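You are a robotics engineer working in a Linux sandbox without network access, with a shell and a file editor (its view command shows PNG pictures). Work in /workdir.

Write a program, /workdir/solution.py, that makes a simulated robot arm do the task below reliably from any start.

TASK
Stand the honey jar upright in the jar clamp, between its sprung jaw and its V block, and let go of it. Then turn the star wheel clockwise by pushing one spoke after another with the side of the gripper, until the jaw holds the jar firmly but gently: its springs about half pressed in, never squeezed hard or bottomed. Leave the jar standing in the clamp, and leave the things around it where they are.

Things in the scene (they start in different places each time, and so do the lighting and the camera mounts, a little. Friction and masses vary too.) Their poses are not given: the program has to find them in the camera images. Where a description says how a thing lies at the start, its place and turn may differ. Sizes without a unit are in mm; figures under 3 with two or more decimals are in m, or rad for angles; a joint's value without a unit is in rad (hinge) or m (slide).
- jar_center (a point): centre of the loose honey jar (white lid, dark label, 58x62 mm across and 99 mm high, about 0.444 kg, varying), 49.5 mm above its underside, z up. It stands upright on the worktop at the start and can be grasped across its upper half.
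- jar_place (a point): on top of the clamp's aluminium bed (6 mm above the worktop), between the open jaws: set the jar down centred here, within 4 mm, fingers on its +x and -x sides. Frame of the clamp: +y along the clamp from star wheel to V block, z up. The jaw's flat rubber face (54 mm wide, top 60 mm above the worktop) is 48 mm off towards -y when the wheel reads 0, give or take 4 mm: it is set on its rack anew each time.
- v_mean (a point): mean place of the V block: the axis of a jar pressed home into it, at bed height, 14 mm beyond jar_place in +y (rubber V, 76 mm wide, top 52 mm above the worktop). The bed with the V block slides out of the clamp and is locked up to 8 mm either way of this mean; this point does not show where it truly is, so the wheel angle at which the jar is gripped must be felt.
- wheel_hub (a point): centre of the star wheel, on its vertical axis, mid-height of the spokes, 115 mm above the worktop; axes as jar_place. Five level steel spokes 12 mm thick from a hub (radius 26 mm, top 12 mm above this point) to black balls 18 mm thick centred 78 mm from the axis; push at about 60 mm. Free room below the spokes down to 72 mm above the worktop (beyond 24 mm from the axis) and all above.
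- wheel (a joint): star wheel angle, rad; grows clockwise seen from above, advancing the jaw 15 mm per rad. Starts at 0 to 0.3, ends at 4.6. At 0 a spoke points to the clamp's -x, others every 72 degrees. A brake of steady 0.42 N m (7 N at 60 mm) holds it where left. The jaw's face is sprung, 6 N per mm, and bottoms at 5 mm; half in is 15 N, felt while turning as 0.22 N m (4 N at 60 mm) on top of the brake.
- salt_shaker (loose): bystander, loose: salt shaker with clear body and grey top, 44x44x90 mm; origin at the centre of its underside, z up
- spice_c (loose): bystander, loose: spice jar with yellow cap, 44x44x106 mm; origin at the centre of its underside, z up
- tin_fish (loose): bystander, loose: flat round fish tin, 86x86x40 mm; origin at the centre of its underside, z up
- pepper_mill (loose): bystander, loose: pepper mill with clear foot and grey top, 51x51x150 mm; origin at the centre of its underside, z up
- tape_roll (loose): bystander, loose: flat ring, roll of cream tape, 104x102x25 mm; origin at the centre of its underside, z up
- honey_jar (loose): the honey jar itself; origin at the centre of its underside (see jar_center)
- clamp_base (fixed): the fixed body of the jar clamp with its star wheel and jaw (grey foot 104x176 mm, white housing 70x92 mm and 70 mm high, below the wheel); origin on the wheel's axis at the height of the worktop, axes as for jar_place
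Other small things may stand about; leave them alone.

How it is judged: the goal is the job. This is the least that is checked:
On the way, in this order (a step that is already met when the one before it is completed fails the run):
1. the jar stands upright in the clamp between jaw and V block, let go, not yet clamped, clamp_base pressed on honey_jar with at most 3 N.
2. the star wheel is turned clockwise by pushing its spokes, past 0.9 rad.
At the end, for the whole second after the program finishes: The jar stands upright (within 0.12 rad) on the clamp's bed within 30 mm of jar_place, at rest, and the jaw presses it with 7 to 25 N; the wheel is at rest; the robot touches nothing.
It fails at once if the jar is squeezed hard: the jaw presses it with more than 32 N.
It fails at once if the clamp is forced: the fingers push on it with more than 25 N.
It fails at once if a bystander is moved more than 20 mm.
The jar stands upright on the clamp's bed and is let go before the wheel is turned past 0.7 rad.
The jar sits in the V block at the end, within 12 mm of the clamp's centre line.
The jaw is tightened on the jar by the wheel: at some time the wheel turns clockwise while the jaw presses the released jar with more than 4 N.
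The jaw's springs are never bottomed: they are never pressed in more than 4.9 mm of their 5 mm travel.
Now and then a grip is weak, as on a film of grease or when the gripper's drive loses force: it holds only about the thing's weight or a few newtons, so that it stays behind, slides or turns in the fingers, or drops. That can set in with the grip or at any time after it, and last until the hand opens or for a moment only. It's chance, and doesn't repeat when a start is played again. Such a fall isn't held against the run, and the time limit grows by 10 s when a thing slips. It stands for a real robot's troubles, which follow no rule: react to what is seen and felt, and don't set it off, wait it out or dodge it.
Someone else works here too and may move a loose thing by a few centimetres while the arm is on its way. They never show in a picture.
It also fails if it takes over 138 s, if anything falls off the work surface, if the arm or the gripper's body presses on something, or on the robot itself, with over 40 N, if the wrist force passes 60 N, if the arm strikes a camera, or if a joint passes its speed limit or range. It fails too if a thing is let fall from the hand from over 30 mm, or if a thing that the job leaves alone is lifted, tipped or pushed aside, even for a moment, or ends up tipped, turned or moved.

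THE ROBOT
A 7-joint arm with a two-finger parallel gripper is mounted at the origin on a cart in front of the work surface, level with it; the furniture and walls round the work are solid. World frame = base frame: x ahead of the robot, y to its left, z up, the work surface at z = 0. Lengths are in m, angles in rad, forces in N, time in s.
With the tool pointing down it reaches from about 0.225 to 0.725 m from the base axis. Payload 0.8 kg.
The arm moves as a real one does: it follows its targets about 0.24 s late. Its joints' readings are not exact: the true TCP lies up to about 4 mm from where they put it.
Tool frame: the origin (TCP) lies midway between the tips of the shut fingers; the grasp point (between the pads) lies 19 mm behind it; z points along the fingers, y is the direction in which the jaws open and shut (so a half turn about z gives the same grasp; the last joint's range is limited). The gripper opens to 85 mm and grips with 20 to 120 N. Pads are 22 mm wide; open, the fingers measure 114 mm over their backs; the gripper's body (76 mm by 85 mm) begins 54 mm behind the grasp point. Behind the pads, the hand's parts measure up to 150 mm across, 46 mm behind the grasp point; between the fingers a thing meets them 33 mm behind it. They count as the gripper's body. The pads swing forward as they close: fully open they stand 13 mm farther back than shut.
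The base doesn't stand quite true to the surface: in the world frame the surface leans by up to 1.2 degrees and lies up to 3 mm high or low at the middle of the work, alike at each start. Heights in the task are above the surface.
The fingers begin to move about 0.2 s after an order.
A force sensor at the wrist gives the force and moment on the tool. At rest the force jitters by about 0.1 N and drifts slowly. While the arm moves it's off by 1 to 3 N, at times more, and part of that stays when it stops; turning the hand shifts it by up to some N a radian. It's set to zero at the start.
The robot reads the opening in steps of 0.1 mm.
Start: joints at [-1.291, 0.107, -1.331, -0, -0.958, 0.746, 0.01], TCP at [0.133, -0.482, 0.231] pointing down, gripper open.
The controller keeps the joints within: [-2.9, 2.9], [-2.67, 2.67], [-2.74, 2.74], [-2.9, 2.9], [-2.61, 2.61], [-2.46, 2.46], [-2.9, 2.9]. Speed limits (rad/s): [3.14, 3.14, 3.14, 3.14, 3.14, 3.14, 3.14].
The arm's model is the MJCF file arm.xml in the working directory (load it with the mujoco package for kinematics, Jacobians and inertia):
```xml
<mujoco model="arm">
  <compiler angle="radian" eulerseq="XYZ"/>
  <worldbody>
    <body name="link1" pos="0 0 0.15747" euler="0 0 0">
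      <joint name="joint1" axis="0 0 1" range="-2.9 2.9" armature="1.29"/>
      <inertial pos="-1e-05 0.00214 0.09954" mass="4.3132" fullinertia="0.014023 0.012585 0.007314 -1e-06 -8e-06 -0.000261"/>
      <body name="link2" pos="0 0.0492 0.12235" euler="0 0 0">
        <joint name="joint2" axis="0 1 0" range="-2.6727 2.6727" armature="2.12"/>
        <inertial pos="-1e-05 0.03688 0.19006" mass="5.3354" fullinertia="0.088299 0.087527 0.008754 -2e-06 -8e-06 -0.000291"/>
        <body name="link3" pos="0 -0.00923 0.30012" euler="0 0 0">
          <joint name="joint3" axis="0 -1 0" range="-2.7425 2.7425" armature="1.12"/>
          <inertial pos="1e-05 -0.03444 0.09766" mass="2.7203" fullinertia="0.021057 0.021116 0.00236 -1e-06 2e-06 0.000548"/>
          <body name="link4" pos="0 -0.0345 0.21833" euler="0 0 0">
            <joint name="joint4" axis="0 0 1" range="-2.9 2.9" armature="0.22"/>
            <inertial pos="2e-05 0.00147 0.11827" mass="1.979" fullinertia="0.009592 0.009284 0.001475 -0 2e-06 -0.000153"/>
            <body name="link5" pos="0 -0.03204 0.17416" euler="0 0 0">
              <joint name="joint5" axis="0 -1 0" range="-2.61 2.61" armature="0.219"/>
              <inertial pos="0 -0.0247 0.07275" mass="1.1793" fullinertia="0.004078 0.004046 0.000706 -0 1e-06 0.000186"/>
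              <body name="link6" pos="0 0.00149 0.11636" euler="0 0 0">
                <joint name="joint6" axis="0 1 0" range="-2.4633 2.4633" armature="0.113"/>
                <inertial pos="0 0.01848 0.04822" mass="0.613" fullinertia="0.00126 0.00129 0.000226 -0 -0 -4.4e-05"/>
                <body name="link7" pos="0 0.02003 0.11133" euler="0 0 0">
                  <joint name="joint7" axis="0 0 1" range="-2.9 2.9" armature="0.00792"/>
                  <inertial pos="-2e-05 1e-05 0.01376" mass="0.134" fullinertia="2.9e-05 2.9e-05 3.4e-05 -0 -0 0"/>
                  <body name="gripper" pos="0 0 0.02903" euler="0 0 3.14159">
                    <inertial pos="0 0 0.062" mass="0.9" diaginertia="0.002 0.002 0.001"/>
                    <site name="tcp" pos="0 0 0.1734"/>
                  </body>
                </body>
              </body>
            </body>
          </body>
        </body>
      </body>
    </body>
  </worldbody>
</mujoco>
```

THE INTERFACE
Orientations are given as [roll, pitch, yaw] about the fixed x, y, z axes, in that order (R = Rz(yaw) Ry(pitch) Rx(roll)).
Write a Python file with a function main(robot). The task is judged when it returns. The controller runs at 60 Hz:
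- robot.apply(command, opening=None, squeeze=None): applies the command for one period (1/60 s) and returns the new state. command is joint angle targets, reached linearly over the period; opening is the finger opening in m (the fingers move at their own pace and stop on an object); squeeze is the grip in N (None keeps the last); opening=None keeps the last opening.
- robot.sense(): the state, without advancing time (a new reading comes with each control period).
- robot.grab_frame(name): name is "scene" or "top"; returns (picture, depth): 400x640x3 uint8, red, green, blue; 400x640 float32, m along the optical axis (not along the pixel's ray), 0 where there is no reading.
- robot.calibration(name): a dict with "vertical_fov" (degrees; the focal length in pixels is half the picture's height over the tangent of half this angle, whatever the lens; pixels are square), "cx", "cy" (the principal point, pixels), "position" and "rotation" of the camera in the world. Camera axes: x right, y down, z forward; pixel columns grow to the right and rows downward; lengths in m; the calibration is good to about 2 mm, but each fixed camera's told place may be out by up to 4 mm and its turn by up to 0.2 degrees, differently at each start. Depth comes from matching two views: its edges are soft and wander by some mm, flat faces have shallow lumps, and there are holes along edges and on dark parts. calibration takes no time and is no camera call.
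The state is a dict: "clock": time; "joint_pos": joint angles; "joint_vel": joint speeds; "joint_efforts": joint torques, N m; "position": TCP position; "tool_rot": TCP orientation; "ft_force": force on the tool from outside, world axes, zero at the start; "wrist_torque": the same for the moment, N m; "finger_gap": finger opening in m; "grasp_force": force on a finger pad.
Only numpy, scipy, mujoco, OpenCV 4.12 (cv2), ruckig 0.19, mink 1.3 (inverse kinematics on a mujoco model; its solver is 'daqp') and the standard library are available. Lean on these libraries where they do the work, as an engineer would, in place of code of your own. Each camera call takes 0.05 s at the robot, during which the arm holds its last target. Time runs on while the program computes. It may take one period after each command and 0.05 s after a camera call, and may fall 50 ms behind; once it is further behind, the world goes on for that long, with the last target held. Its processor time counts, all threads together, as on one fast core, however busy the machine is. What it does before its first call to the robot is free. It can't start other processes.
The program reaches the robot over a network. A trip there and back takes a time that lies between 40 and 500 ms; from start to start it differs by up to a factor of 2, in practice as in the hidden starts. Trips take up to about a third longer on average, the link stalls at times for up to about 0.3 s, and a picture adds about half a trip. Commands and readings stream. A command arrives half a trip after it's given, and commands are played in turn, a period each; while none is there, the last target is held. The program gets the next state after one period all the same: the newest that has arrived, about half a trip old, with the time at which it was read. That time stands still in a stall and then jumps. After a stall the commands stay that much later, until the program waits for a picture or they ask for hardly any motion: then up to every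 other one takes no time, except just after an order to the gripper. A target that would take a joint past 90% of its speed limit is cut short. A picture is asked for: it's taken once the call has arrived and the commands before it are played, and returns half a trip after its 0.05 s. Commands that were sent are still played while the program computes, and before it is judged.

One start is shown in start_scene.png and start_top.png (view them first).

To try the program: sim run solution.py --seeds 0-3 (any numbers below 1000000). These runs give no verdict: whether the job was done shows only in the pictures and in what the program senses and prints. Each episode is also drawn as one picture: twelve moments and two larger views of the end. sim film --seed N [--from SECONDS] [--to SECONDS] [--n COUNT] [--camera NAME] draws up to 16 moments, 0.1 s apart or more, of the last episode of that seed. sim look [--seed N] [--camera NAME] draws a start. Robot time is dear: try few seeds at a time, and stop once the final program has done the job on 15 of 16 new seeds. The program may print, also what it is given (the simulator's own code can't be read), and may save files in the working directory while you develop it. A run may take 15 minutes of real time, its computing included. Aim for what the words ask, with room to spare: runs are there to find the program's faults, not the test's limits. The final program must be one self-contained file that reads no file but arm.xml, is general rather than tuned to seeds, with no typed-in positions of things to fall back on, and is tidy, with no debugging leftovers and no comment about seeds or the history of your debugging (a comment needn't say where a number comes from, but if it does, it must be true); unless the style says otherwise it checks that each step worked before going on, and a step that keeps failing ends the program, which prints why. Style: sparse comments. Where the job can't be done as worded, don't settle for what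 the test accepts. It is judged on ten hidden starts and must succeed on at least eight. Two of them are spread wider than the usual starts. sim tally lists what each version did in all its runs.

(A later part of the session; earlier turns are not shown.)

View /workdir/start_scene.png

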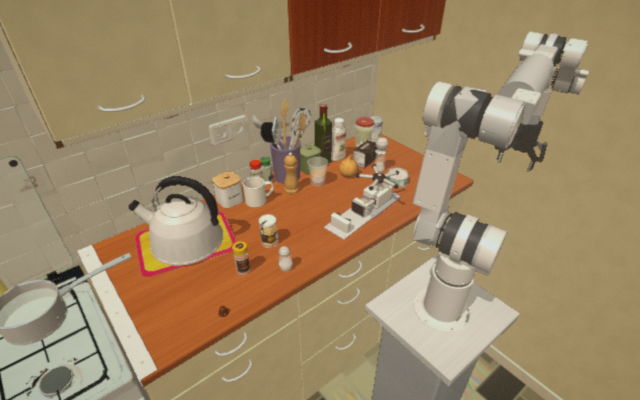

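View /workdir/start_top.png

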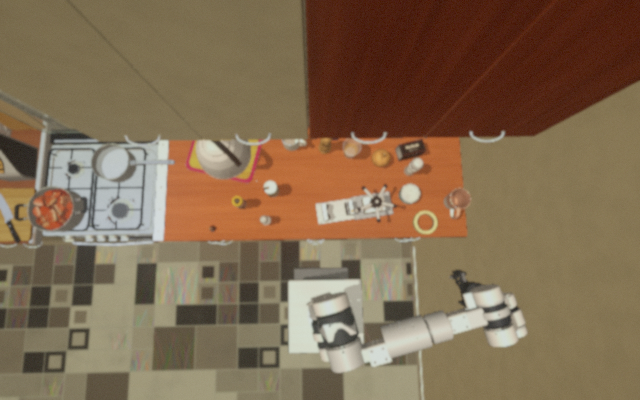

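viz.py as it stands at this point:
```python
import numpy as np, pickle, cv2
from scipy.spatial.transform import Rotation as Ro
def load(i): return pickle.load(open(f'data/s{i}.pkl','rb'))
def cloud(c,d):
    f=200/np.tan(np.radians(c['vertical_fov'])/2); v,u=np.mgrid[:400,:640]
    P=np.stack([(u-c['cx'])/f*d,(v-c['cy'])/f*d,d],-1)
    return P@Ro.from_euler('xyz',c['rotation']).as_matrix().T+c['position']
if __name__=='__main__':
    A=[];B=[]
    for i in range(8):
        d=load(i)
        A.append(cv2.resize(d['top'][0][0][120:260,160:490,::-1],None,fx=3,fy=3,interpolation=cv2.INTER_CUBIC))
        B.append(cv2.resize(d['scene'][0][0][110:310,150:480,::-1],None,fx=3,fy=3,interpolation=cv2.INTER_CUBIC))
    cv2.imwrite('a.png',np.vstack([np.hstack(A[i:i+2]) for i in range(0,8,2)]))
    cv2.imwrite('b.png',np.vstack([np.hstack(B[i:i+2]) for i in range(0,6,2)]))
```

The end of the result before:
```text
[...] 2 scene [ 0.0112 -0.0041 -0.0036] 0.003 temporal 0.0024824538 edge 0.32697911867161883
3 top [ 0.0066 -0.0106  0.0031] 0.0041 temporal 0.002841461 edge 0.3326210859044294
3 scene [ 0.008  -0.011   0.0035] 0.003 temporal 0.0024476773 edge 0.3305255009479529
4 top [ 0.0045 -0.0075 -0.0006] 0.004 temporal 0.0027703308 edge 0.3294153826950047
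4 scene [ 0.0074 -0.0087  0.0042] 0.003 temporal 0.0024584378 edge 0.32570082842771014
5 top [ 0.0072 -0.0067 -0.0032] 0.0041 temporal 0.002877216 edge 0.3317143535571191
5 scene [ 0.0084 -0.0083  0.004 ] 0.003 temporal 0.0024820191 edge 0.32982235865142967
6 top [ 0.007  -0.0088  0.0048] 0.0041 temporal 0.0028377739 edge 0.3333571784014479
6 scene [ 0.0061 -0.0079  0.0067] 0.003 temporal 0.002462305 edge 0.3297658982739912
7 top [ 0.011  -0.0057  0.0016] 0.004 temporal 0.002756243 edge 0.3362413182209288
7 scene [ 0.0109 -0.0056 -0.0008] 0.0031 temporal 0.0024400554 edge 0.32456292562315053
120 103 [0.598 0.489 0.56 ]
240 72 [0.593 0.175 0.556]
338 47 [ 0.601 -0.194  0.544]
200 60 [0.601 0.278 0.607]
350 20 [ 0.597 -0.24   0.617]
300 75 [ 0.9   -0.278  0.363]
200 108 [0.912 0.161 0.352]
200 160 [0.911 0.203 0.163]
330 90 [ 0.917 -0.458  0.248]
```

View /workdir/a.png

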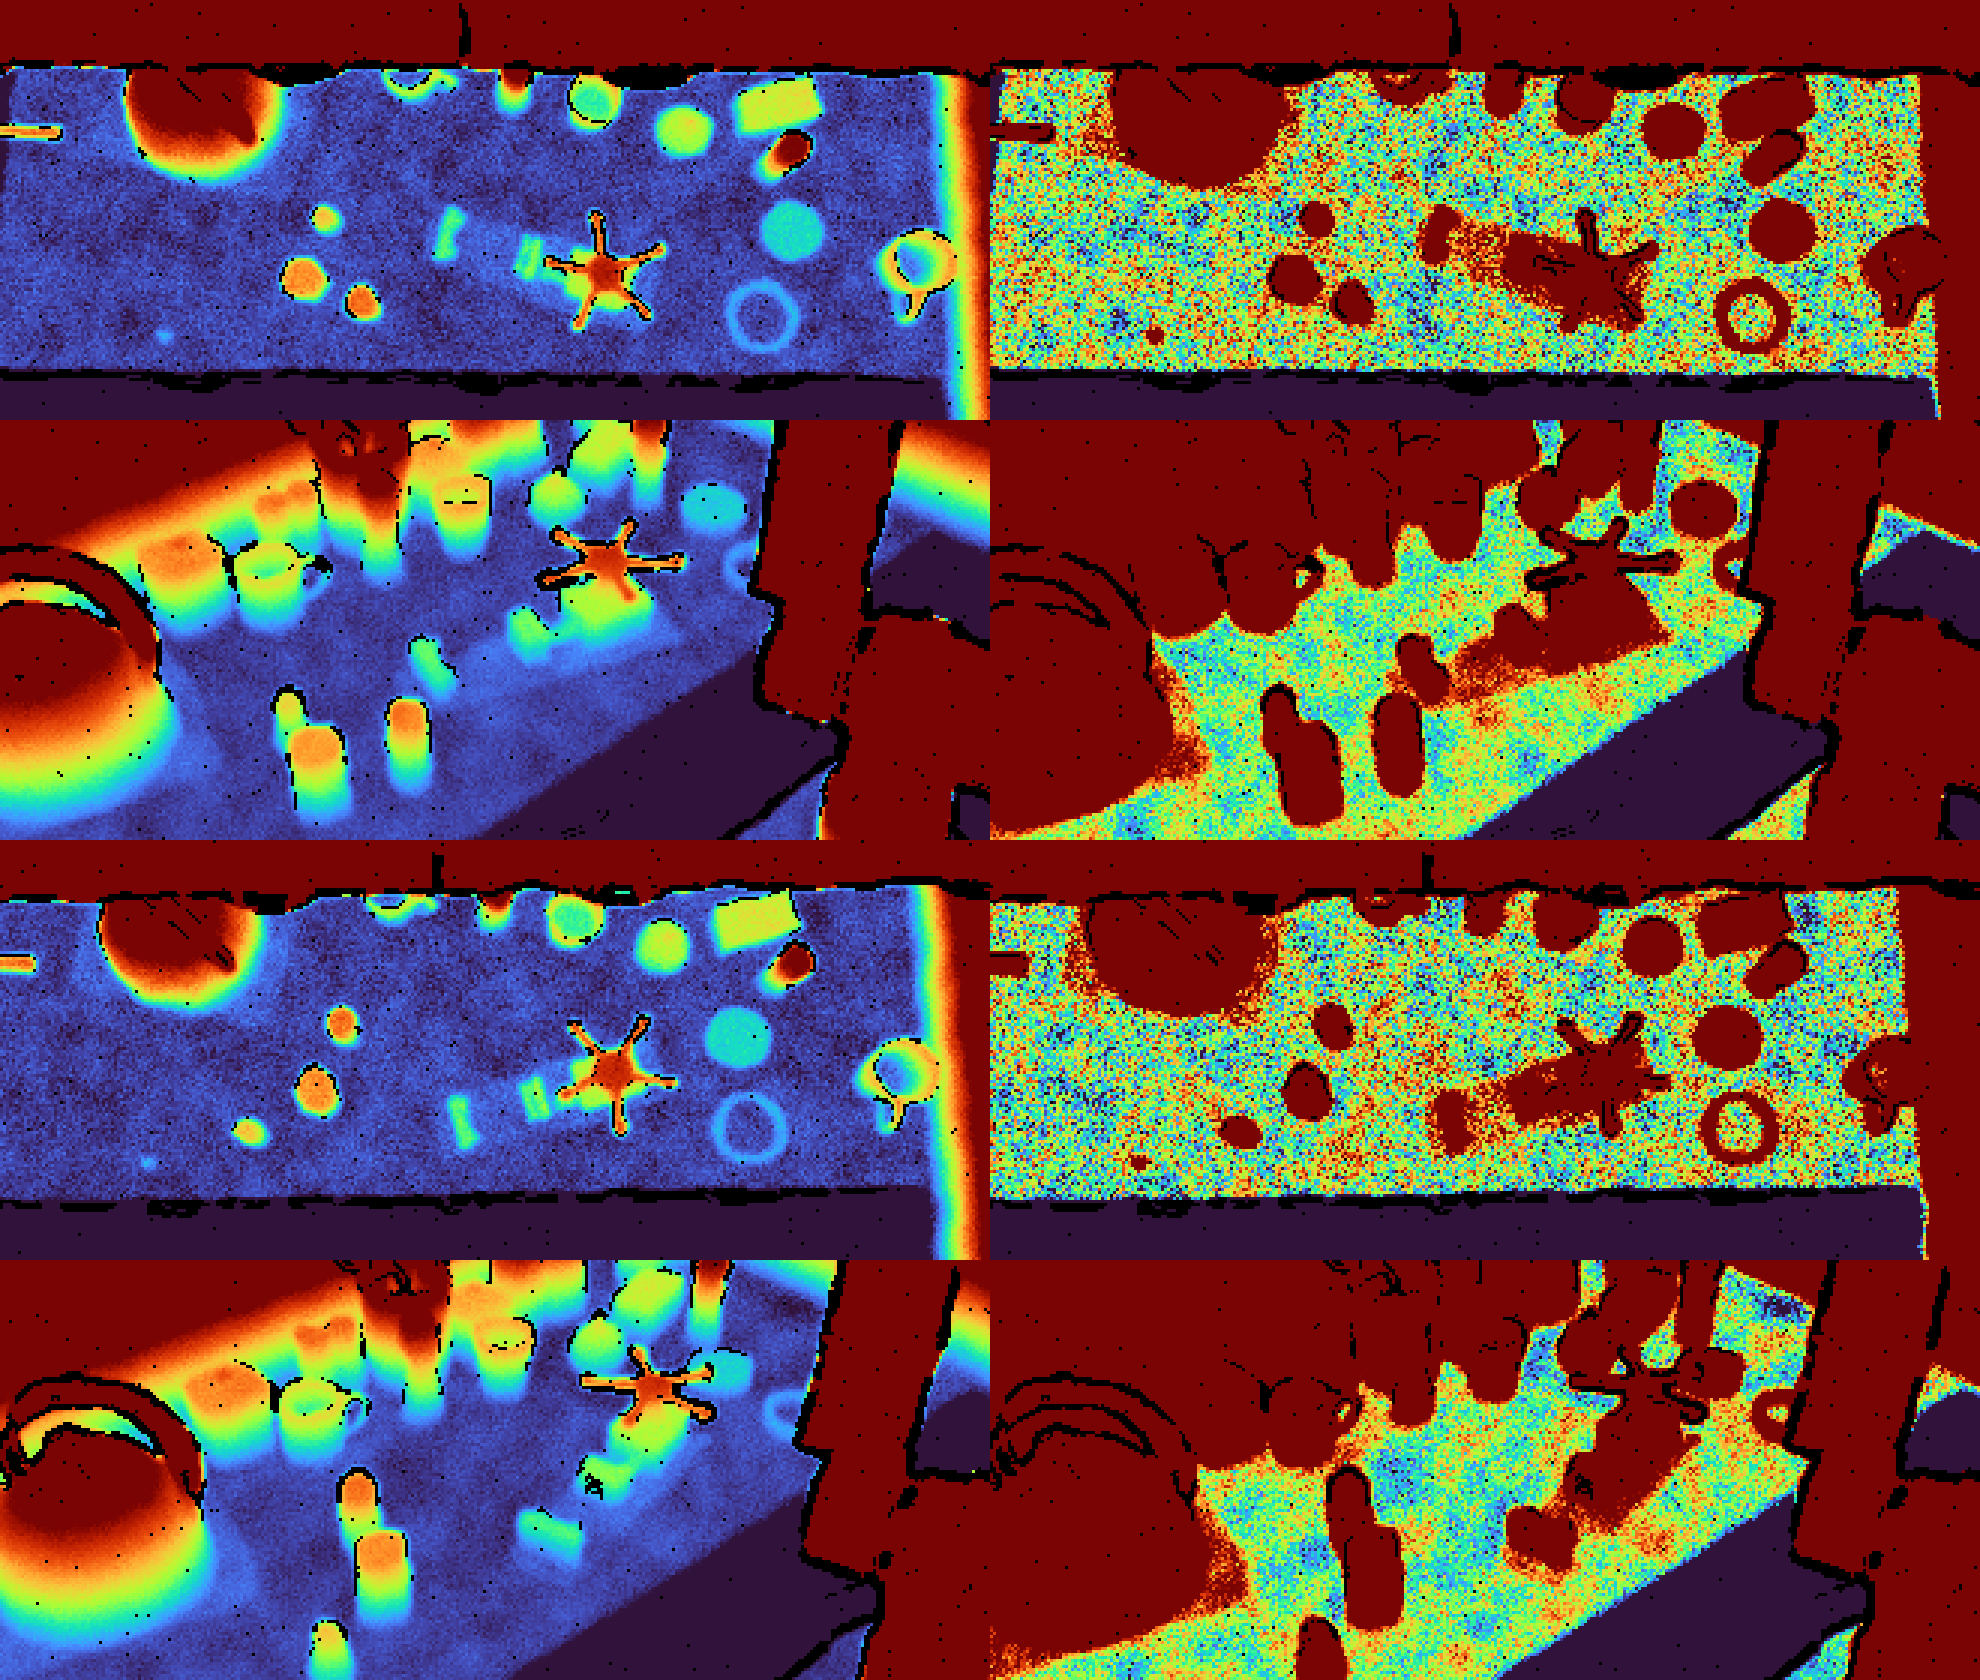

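```bash
cd /workdir; cat > v3.py <<'E'
from viz import *
from scipy import ndimage as ni
from scipy.optimize import minimize
def proj(c,P):
    f=200/np.tan(np.radians(c['vertical_fov'])/2); Q=(P-c['position'])@Ro.from_euler('xyz',c['rotation']).as_matrix()
    return (Q[...,0]/Q[...,2]*f+c['cx']).astype('f4'),(Q[...,1]/Q[...,2]*f+c['cy']).astype('f4')
def plane(P):
    Q=P[(abs(P[...,2])<.02)&(P[...,0]>.3)&(P[...,0]<.75)&(abs(P[...,1])<.55)]
    for k in range(5):
        A=np.c_[Q[:,:2],np.ones(len(Q))]; c=np.linalg.lstsq(A,Q[:,2],rcond=None)[0]; e=Q[:,2]-A@c; Q=Q[abs(e)<2.5*e.std()]
    return c
rows=[]
for i in range(8):
    d=load(i); c=d['cal']['top']; D=np.median([f[1] for f in d['top']],0); P=cloud(c,D); pl=plane(P); h=P[...,2]-P[...,:2]@pl[:2]-pl[2]
    m=(h>.1)&(h<.14)&(P[...,0]<.6)&(P[...,0]>.3)&(P[...,1]<.02)&(P[...,1]>-.36)
    hub=np.median(P[m][:,:2],0)
    for k in range(5): hub=P[m&(np.linalg.norm(P[...,:2]-hub,axis=-1)<.04)][:,:2].mean(0)
    r=P[...,:2]-hub; rr=np.linalg.norm(r,axis=-1); I=np.mean([f[0] for f in d['top']],0)
    v=r[(rr>.12)&(rr<.2)&(abs(h)<.015)&(I[...,2]>150)&(r[...,1]>0)].mean(0); v/=np.linalg.norm(v); u=np.array([v[1],-v[0]])
    print(i,hub,np.degrees(np.arctan2(u[1],u[0])))
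    X,Y=np.mgrid[-.1:.1:.0005,-.1:.28:.0005]; W=hub+X[...,None]*u+Y[...,None]*v; row=[]
    for z in(.006,.056,.115):
        im=cv2.remap(I.astype('u1'),*proj(c,np.dstack([W,W@pl[:2]+pl[2]+z])),cv2.INTER_CUBIC)[...,::-1].copy()
        for y in range(0,760,40): cv2.line(im,(y,0),(y,20 if y%200==0 else 8),(255,0,0))
        im[200,::4]=(255,0,0); im[::4,200]=(255,0,0)
        row.append(im)
    rows.append(np.hstack(row)[:,:1950])
cv2.imwrite('a.png',np.vstack([rows[k] for k in(0,1,2,4)]))
E
python v3.py; sim look --seed 3 --camera scene; sim look --seed 3 --camera foo; ls pics
```

View /workdir/a.png

```text
0 [ 0.46034981 -0.12806385] -18.66712890953005
1 [ 0.4842335  -0.16117169] 13.944588502616911
2 [ 0.48645228 -0.24343005] -15.618082729813342
3 [ 0.50709274 -0.11136346] 0.9166986013225445
4 [ 0.48869492 -0.09909504] -15.825476910311776
5 [ 0.47024076 -0.05400804] -8.317908313380759
6 [ 0.4832029  -0.09340273] -5.846042270738031
7 [ 0.50477776 -0.02882936] -11.149599556484537
picture: /workdir/pics/look_1.png
look_1.png
refused: cameras: scene, top
```

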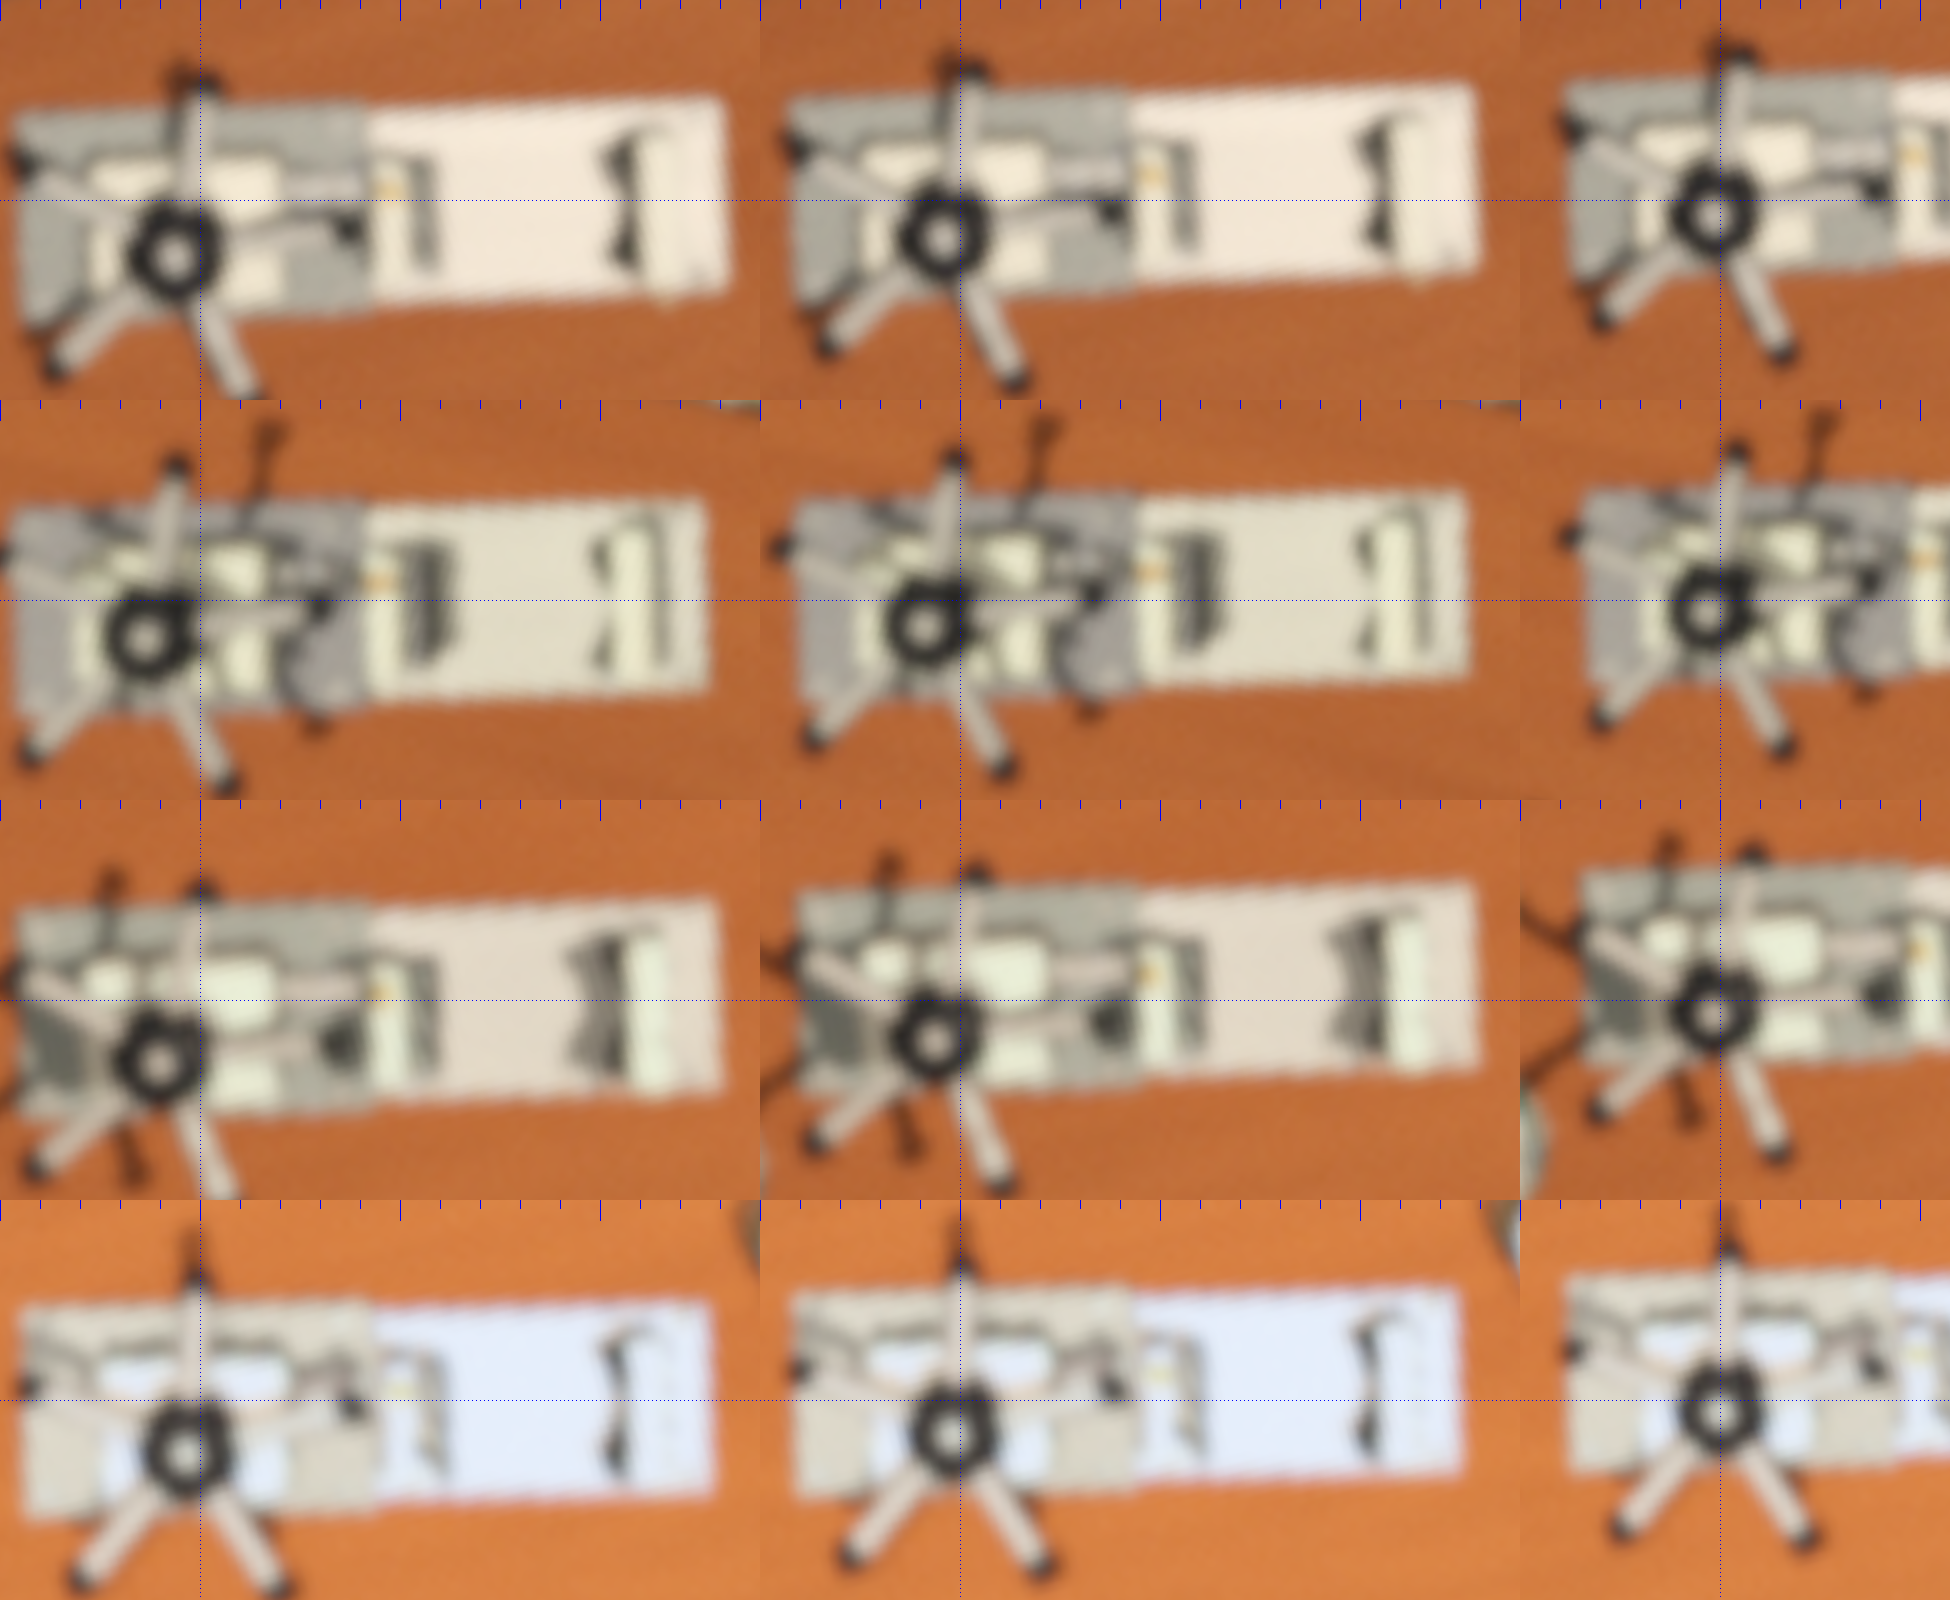

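```bash
cd /workdir; cat > p_vision.py <<'E'
"""Stand the honey jar in the jar clamp and tighten the star wheel by feel."""
from dataclasses import dataclass

import cv2
import mink
import mujoco
import numpy as np
from ruckig import InputParameter, Ruckig, Trajectory
from scipy import ndimage
from scipy.optimize import least_squares
from scipy.spatial.transform import Rotation

cv2.setNumThreads(1)

DT = 1 / 60
JAR_HEIGHT, JAR_RADIUS, LID_RADIUS = 0.099, 0.030, 0.029
BED_TOP = 0.006
SPOKE_Z, SPOKE_PITCH = 0.115, 2 * np.pi / 5
CELL = 0.004


class Failure(Exception):
    pass


def unit(angle):
    return np.stack([np.cos(angle), np.sin(angle)], -1)


def wrap(angle, period=2 * np.pi):
    return (angle + period / 2) % period - period / 2


def norm(v):
    return np.linalg.norm(v, axis=-1)


# ---------------------------------------------------------------- seeing

class View:
    """Averaged frames of one camera, with heights above the worktop as that camera sees it."""

    def __init__(self, calibration, frames, plane=None):
        self.focal = 200 / np.tan(np.radians(calibration["vertical_fov"]) / 2)
        self.centre = np.array([calibration["cx"], calibration["cy"]])
        self.origin = np.asarray(calibration["position"])
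        self.rot = Rotation.from_euler("xyz", calibration["rotation"]).as_matrix()
        self.rgb = np.mean([f[0] for f in frames], 0, dtype=np.float32)
        depths = np.array([f[1] for f in frames])
        self.depth = depths.sum(0) / np.maximum((depths > 0).sum(0), 1)
        v, u = np.nonzero(self.depth)
        rays = np.c_[(np.c_[u, v] - self.centre) / self.focal, np.ones(len(u))]
        points = (rays * self.depth[v, u, None]) @ self.rot.T + self.origin
        near = (points[:, 0] > 0.2) & (norm(points[:, :2]) < 0.85) & (abs(points[:, 2] - 0.17) < 0.2)
        points, self.colour = points[near], self.rgb[v[near], u[near]]
        self.plane = fit_plane(points) if plane is None else plane
        self.xy = points[:, :2]
        self.height = points[:, 2] - self.floor(self.xy)

    def floor(self, xy):
        return xy @ self.plane[:2] + self.plane[2]

    def blue(self, xy, height):
        """The blue channel, in which the worktop is dark, at points above the worktop."""
        local = (np.concatenate([xy, (self.floor(xy) + height)[..., None]], -1) - self.origin) @ self.rot
        pixel = local[..., :2] / local[..., 2:] * self.focal + self.centre
        return ndimage.map_coordinates(self.rgb[..., 2], [pixel[..., 1], pixel[..., 0]], order=1)

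    def edges(self, xy, normals, height, reach):
        """The steepest bright-to-dark step along each normal: its place and its size."""
        s = np.arange(-reach - 0.004, reach + 0.004, 0.0005)
        profile = self.blue(xy[:, None] + s[:, None] * normals[:, None], height)
        fall = -ndimage.gaussian_filter1d(profile, 4, order=1, mode="nearest")[:, 8:-8]
        return xy + s[8 + fall.argmax(1), None] * normals, fall.max(1)

    def layer(self, chosen):
        """Occupancy grid of the chosen points; see cell_xy."""
        index = np.round((self.xy[chosen] + [0, 0.9]) / CELL).astype(int)
        grid = np.zeros((226, 451), np.float32)
        grid[tuple(index.T)] = 1
        return cv2.morphologyEx(grid, cv2.MORPH_CLOSE, np.ones((3, 3)))


def cell_xy(index):
    return np.asarray(index) * CELL - [0, 0.9]


def kernel_xy(radius):
    n = round(radius / CELL)
    return np.moveaxis(np.mgrid[-n:n + 1, -n:n + 1], 0, -1) * CELL


def fit_plane(points):
    points = points[abs(points[:, 2]) < 0.025]
    for _ in range(6):
        design = np.c_[points[:, :2], np.ones(len(points))]
        plane = np.linalg.lstsq(design, points[:, 2], rcond=None)[0]
        error = points[:, 2] - design @ plane
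        points = points[abs(error) < 2.3 * error.std()]
    return plane


@dataclass
class Clamp:
    hub: np.ndarray
    yaw: float
    bed_end: float = 0.0

    def world(self, local):
        return self.hub + np.asarray(local) @ self.axes()

    def local(self, xy):
        return (xy - self.hub) @ self.axes().T

    def axes(self):
        return unit(self.yaw + np.array([0, np.pi / 2]))


def find_star(view):
    grid = view.layer(abs(view.height - SPOKE_Z) < 0.022)
    k = kernel_xy(0.088)
    r, bearing = norm(k), np.arctan2(k[..., 1], k[..., 0])
    best, hub = 0.4, None
    for angle in np.arange(12) * SPOKE_PITCH / 12:
        star = (r < 0.086) & ((r < 0.026) | (r * abs(wrap(bearing - angle, SPOKE_PITCH)) < 0.007))
        gaps = (r < 0.086) & ~star
        score = cv2.filter2D(grid, -1, star / star.sum() - gaps / gaps.sum())
        if score.max() > best:
            best, hub = score.max(), cell_xy(np.unravel_index(score.argmax(), score.shape))
    if hub is None:
        raise Failure("the star wheel is not to be seen")
    return hub


def find_clamp(view):
    hub = find_star(view)
    near = norm(view.xy - hub) < 0.26
    xy, height = view.xy[near], view.height[near]
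    pale = (view.colour[near, 2] > 0.65 * view.colour[near, 0]) & (height < 0.07)

    def bed_cover(yaw):
        x, y = Clamp(hub, yaw).local(xy[pale]).T
        return np.sum((abs(x) < 0.048) & (y > 0.06) & (y < 0.245))

    return fit_clamp(view, Clamp(hub, max(np.radians(np.arange(-180, 180, 2)), key=bed_cover)))


def fit_clamp(view, clamp):
    """Fit the outline of the foot and the bed, and the rim of the dark hub."""
    sides = [(s * (0.052 if y < 0.088 else 0.048), y, s, 0)
             for s in (-1, 1) for y in np.r_[-0.08:0.081:0.005, 0.1:0.24:0.004]]
    back = [(x, -0.088, 0, -1) for x in np.r_[-0.044:0.045:0.004]]
    rim = unit(np.linspace(0, 2 * np.pi, 30, endpoint=False))
    bed_end = 0.258
    for reach in (0.014, 0.006, 0.004):
        end = [(x, bed_end, 0, 1) for x in np.r_[-0.04:0.041:0.004]]
        model = np.array(sides + back + end)
        is_end = model[:, 3] > 0
        seen, _ = view.edges(clamp.world(model[:, :2]), model[:, 2:] @ clamp.axes(), 0.005, reach)
        ring, _ = view.edges(clamp.hub + 0.023 * rim, -rim, SPOKE_Z + 0.007, min(reach, 0.008))

        def misfit(p):
            offset = Clamp(p[:2], p[2]).local(seen) - model[:, :2]
            outline = (offset * model[:, 2:]).sum(1) - is_end * (p[3] - bed_end)
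            return np.r_[outline, norm(ring - p[:2]) - p[4]]

        fit = least_squares(misfit, [*clamp.hub, clamp.yaw, bed_end, 0.023], loss="cauchy", f_scale=reach / 4)
        clamp = Clamp(fit.x[:2], fit.x[2], fit.x[3])
        bed_end = clamp.bed_end
    clamp.dbg = fit.fun, fit.x[4], len(sides), len(back), len(end)
    if np.median(abs(fit.fun)) > 0.002:
        raise Failure("the clamp's outline does not fit the picture")
    return clamp


def spoke_bearing(view, hub):
    """World bearing of a spoke: roughly from depth, then from the bright rods and their black balls."""
    offset = view.xy[abs(view.height - SPOKE_Z) < 0.02] - hub
    offset = offset[abs(norm(offset) - 0.063) < 0.025]
    rough = np.angle(np.exp(5j * np.arctan2(offset[:, 1], offset[:, 0])).sum()) / 5
    trials = rough + np.arange(-0.1, 0.1, 0.004)
    along = unit(trials[:, None] + SPOKE_PITCH * np.arange(5))
    rods = np.mean([view.blue(hub + r * along, SPOKE_Z) for r in (0.045, 0.052, 0.06)], 0)
    balls = np.mean([view.blue(hub + 0.078 * along + 0.004 * d, SPOKE_Z) for d in unit(np.arange(6) * np.pi / 3)], 0)
    return trials[(rods - balls).sum(1).argmax()], rough


def fit_lid(view, xy, height):
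    """Centre of the white lid near xy, and the share of its rim that fits."""
    rim = unit(np.linspace(0, 2 * np.pi, 48, endpoint=False))
    for reach in (0.010, 0.005, 0.004):
        seen, size = view.edges(xy + LID_RADIUS * rim, rim, height, reach)
        fit = least_squares(lambda c: norm(seen - c) - LID_RADIUS, xy, loss="cauchy", f_scale=reach / 4)
        xy = fit.x
    return xy, np.mean((abs(fit.fun) < 0.002) & (size > 1.5)), np.median(fit.fun)


def find_lid(view, base=0.0, near=None, within=0.1):
    """The jar's axis, from a white disc at lid height with nothing as high round it; None if there is none."""
    level = abs(view.height - base - JAR_HEIGHT + 0.002) < 0.012
    white = view.colour[:, 2] > 0.65 * view.colour[:, 0]
    if near is not None:
        white &= norm(view.xy - near) < within + LID_RADIUS
    r = norm(kernel_xy(0.044))
    disc, ring = r < 0.027, (r > 0.035) & (r < 0.044)
    score = (cv2.filter2D(view.layer(level & white), -1, disc / disc.sum())
             - cv2.filter2D(view.layer(view.height > base + 0.085), -1, ring / ring.sum())
             - cv2.filter2D(view.layer(abs(view.height - base - 0.125) < 0.008), -1, disc / disc.sum()))
    xy = cell_xy(np.unravel_index(score.argmax(), score.shape))
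    s2 = score.copy(); i, j = np.unravel_index(score.argmax(), score.shape); s2[i-12:i+12, j-12:j+12] = 0
    return fit_lid(view, xy, base + JAR_HEIGHT - 0.003), score.max(), s2.max(), xy
E
cat > t1.py <<'E'
from p_vision import *
from viz import load
import time
np.set_printoptions(precision=1,suppress=True,linewidth=200)
ims=[];js=[]
for i in range(8):
    d=load(i); t=time.process_time(); T=View(d['cal']['top'],d['top'][:2]); S=View(d['cal']['scene'],d['scene'][:2]); t1=time.process_time()
    c=find_clamp(T); cs=fit_clamp(S,c); b,r=spoke_bearing(T,c.hub); bs,_=spoke_bearing(S,cs.hub); j=find_lid(T); k=find_lid(S)
    f,R,a,bb,e=c.dbg
    print(i,'hub',c.hub*1e3,'dS',(cs.hub-c.hub)*1e3,'yaw %.2f %.2f end %.1f %.1f wheel %.3f %.3f %.3f'%(np.degrees(c.yaw),np.degrees(cs.yaw),c.bed_end*1e3,cs.bed_end*1e3,*wrap(c.yaw+np.pi-np.array([b,r,bs]),SPOKE_PITCH)),'res',np.array([np.median(x) for x in(f[:33],f[33:a//2],f[a//2:a//2+33],f[a//2+33:a],f[a:a+bb],R)])*1e3, 't %.2f %.2f'%(t1-t,time.process_time()-t1))
    print('    jar',j[0][0]*1e3,'dS',(k[0][0]-j[0][0])*1e3,'q %.2f %.4f %.2f %.2f | %.2f %.4f %.2f %.2f'%(*j[0][1:],*j[1:3],*k[0][1:],*k[1:3]),(j[3]-j[0][0])*1e3,(k[3]-k[0][0])*1e3)
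    L=np.moveaxis(np.mgrid[-.055:.055:.00025,.07:.28:.00025],0,-1)
    im=cv2.cvtColor(T.blue(c.world(L),.056).astype('u1'),cv2.COLOR_GRAY2BGR)
    for y in range(70,280,10): im[::6 if y%50 else 2,(y-70)*4]=(0,0,255)
    ims.append(im)
    l=(np.r_[k[0][0],.05]-S.origin)@S.rot; u,v=(l[:2]/l[2]*S.focal+S.centre).astype(int)
    js.append(cv2.resize(np.mean([f[0] for f in d['scene']],0).astype('u1')[v-25:v+25,u-20:u+20,::-1],None,fx=10,fy=10,interpolation=cv2.INTER_LANCZOS4))
cv2.imwrite('a.png',np.vstack([np.hstack(ims[i:i+2]) for i in range(0,8,2)]))
cv2.imwrite('b.png',np.vstack([np.hstack(js[i:i+4]) for i in range(0,8,4)]))
E
python t1.py
```

View /workdir/a.png

View /workdir/b.png

```text
0 hub [ 463.9 -132.6] dS [-9.3 -0.6] yaw -16.80 -16.34 end 267.1 265.7 wheel 0.215 0.207 0.232 res [ 0.2  0.5  3.3  3.   0.7 22.9] t 0.44 0.46
    jar [460.6 289.2] dS [-9.4 -1.9] q 0.94 0.0010 0.88 0.11 | 0.90 -0.0001 0.94 0.45 [-4.6 -5.2] [-3.2  4.7]
1 hub [ 489.2 -166.5] dS [ 7.2 -6.2] yaw 15.43 15.46 end 260.2 261.5 wheel 0.181 0.205 0.176 res [ 0.7  0.7  2.6  2.1  0.6 20.9] t 0.41 0.48
    jar [473.8 248.9] dS [ 7.1 -7.1] q 0.90 0.0012 0.88 0.15 | 1.00 0.0000 0.90 0.33 [-1.8 -0.9] [3.  2.2]
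2 hub [ 489.6 -246.4] dS [-2.3 -1.6] yaw -14.19 -13.76 end 262.6 266.9 wheel 0.242 0.246 0.295 res [ 0.   0.5  3.2  2.5  0.6 22.4] t 0.42 0.44
    jar [506.3 293.9] dS [-0.6  1.5] q 0.98 0.0010 0.71 0.16 | 0.88 0.0004 0.90 0.43 [-2.3 -1.9] [-1.7  4.6]
3 hub [ 512.  -112.9] dS [ 5.8 -2.5] yaw 2.20 3.16 end 257.0 261.3 wheel 0.244 0.256 0.297 res [ 0.6  2.4  2.8  1.   3.  22.6] t 0.40 0.46
    jar [411.2 182.7] dS [6.3 1.8] q 0.79 0.0013 0.84 0.16 | 0.77 -0.0005 0.97 0.51 [-3.2  1.3] [ 2.4 -0.5]
4 hub [ 490.8 -101.4] dS [ 6.8 -1.5] yaw -14.69 -13.83 end 258.8 265.6 wheel 0.059 0.079 0.102 res [ 0.3  0.2  3.6  3.4  0.7 23.1] t 0.37 0.45
    jar [489.1 213.8] dS [5.7 1.2] q 0.62 0.0015 0.79 0.19 | 0.75 0.0001 0.93 0.21 [-1.1 -1.8] [1.2 0.9]
5 hub [472.  -57.4] dS [ 6.7 -0.8] yaw -7.37 -6.75 end 258.6 258.5 wheel 0.140 0.144 0.151 res [ 0.3  0.2  2.7  3.8  1.3 22.2] t 0.37 0.45
    jar [367.  308.7] dS [ 6.2 -1.1] q 0.71 0.0012 0.84 0.14 | 1.00 -0.0000 0.93 0.45 [ 1.  -0.7] [-1.2  0.5]
6 hub [486.6 -97.6] dS [2.5 1.8] yaw -4.54 -4.03 end 262.2 263.0 wheel 0.248 0.272 0.266 res [ 0.3  0.8  3.2  1.7  1.  22.8] t 0.39 0.48
    jar [520.9 244.4] dS [2.6 1.7] q 0.83 0.0009 0.83 0.14 | 1.00 -0.0000 0.92 0.38 [-4.9 -0.4] [0.5 1.9]
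7 hub [508.4 -31.1] dS [-1.7 -2.9] yaw -9.33 -8.75 end 267.0 266.4 wheel 0.039 0.059 0.060 res [ 0.2  0.3  3.3  3.2  0.7 22.2] t 0.37 0.45
    jar [400.4 312.1] dS [-2.4 -1.9] q 0.79 0.0012 0.81 0.15 | 0.96 -0.0001 0.95 0.38 [-4.4 -0.1] [1.9 1.7]
```

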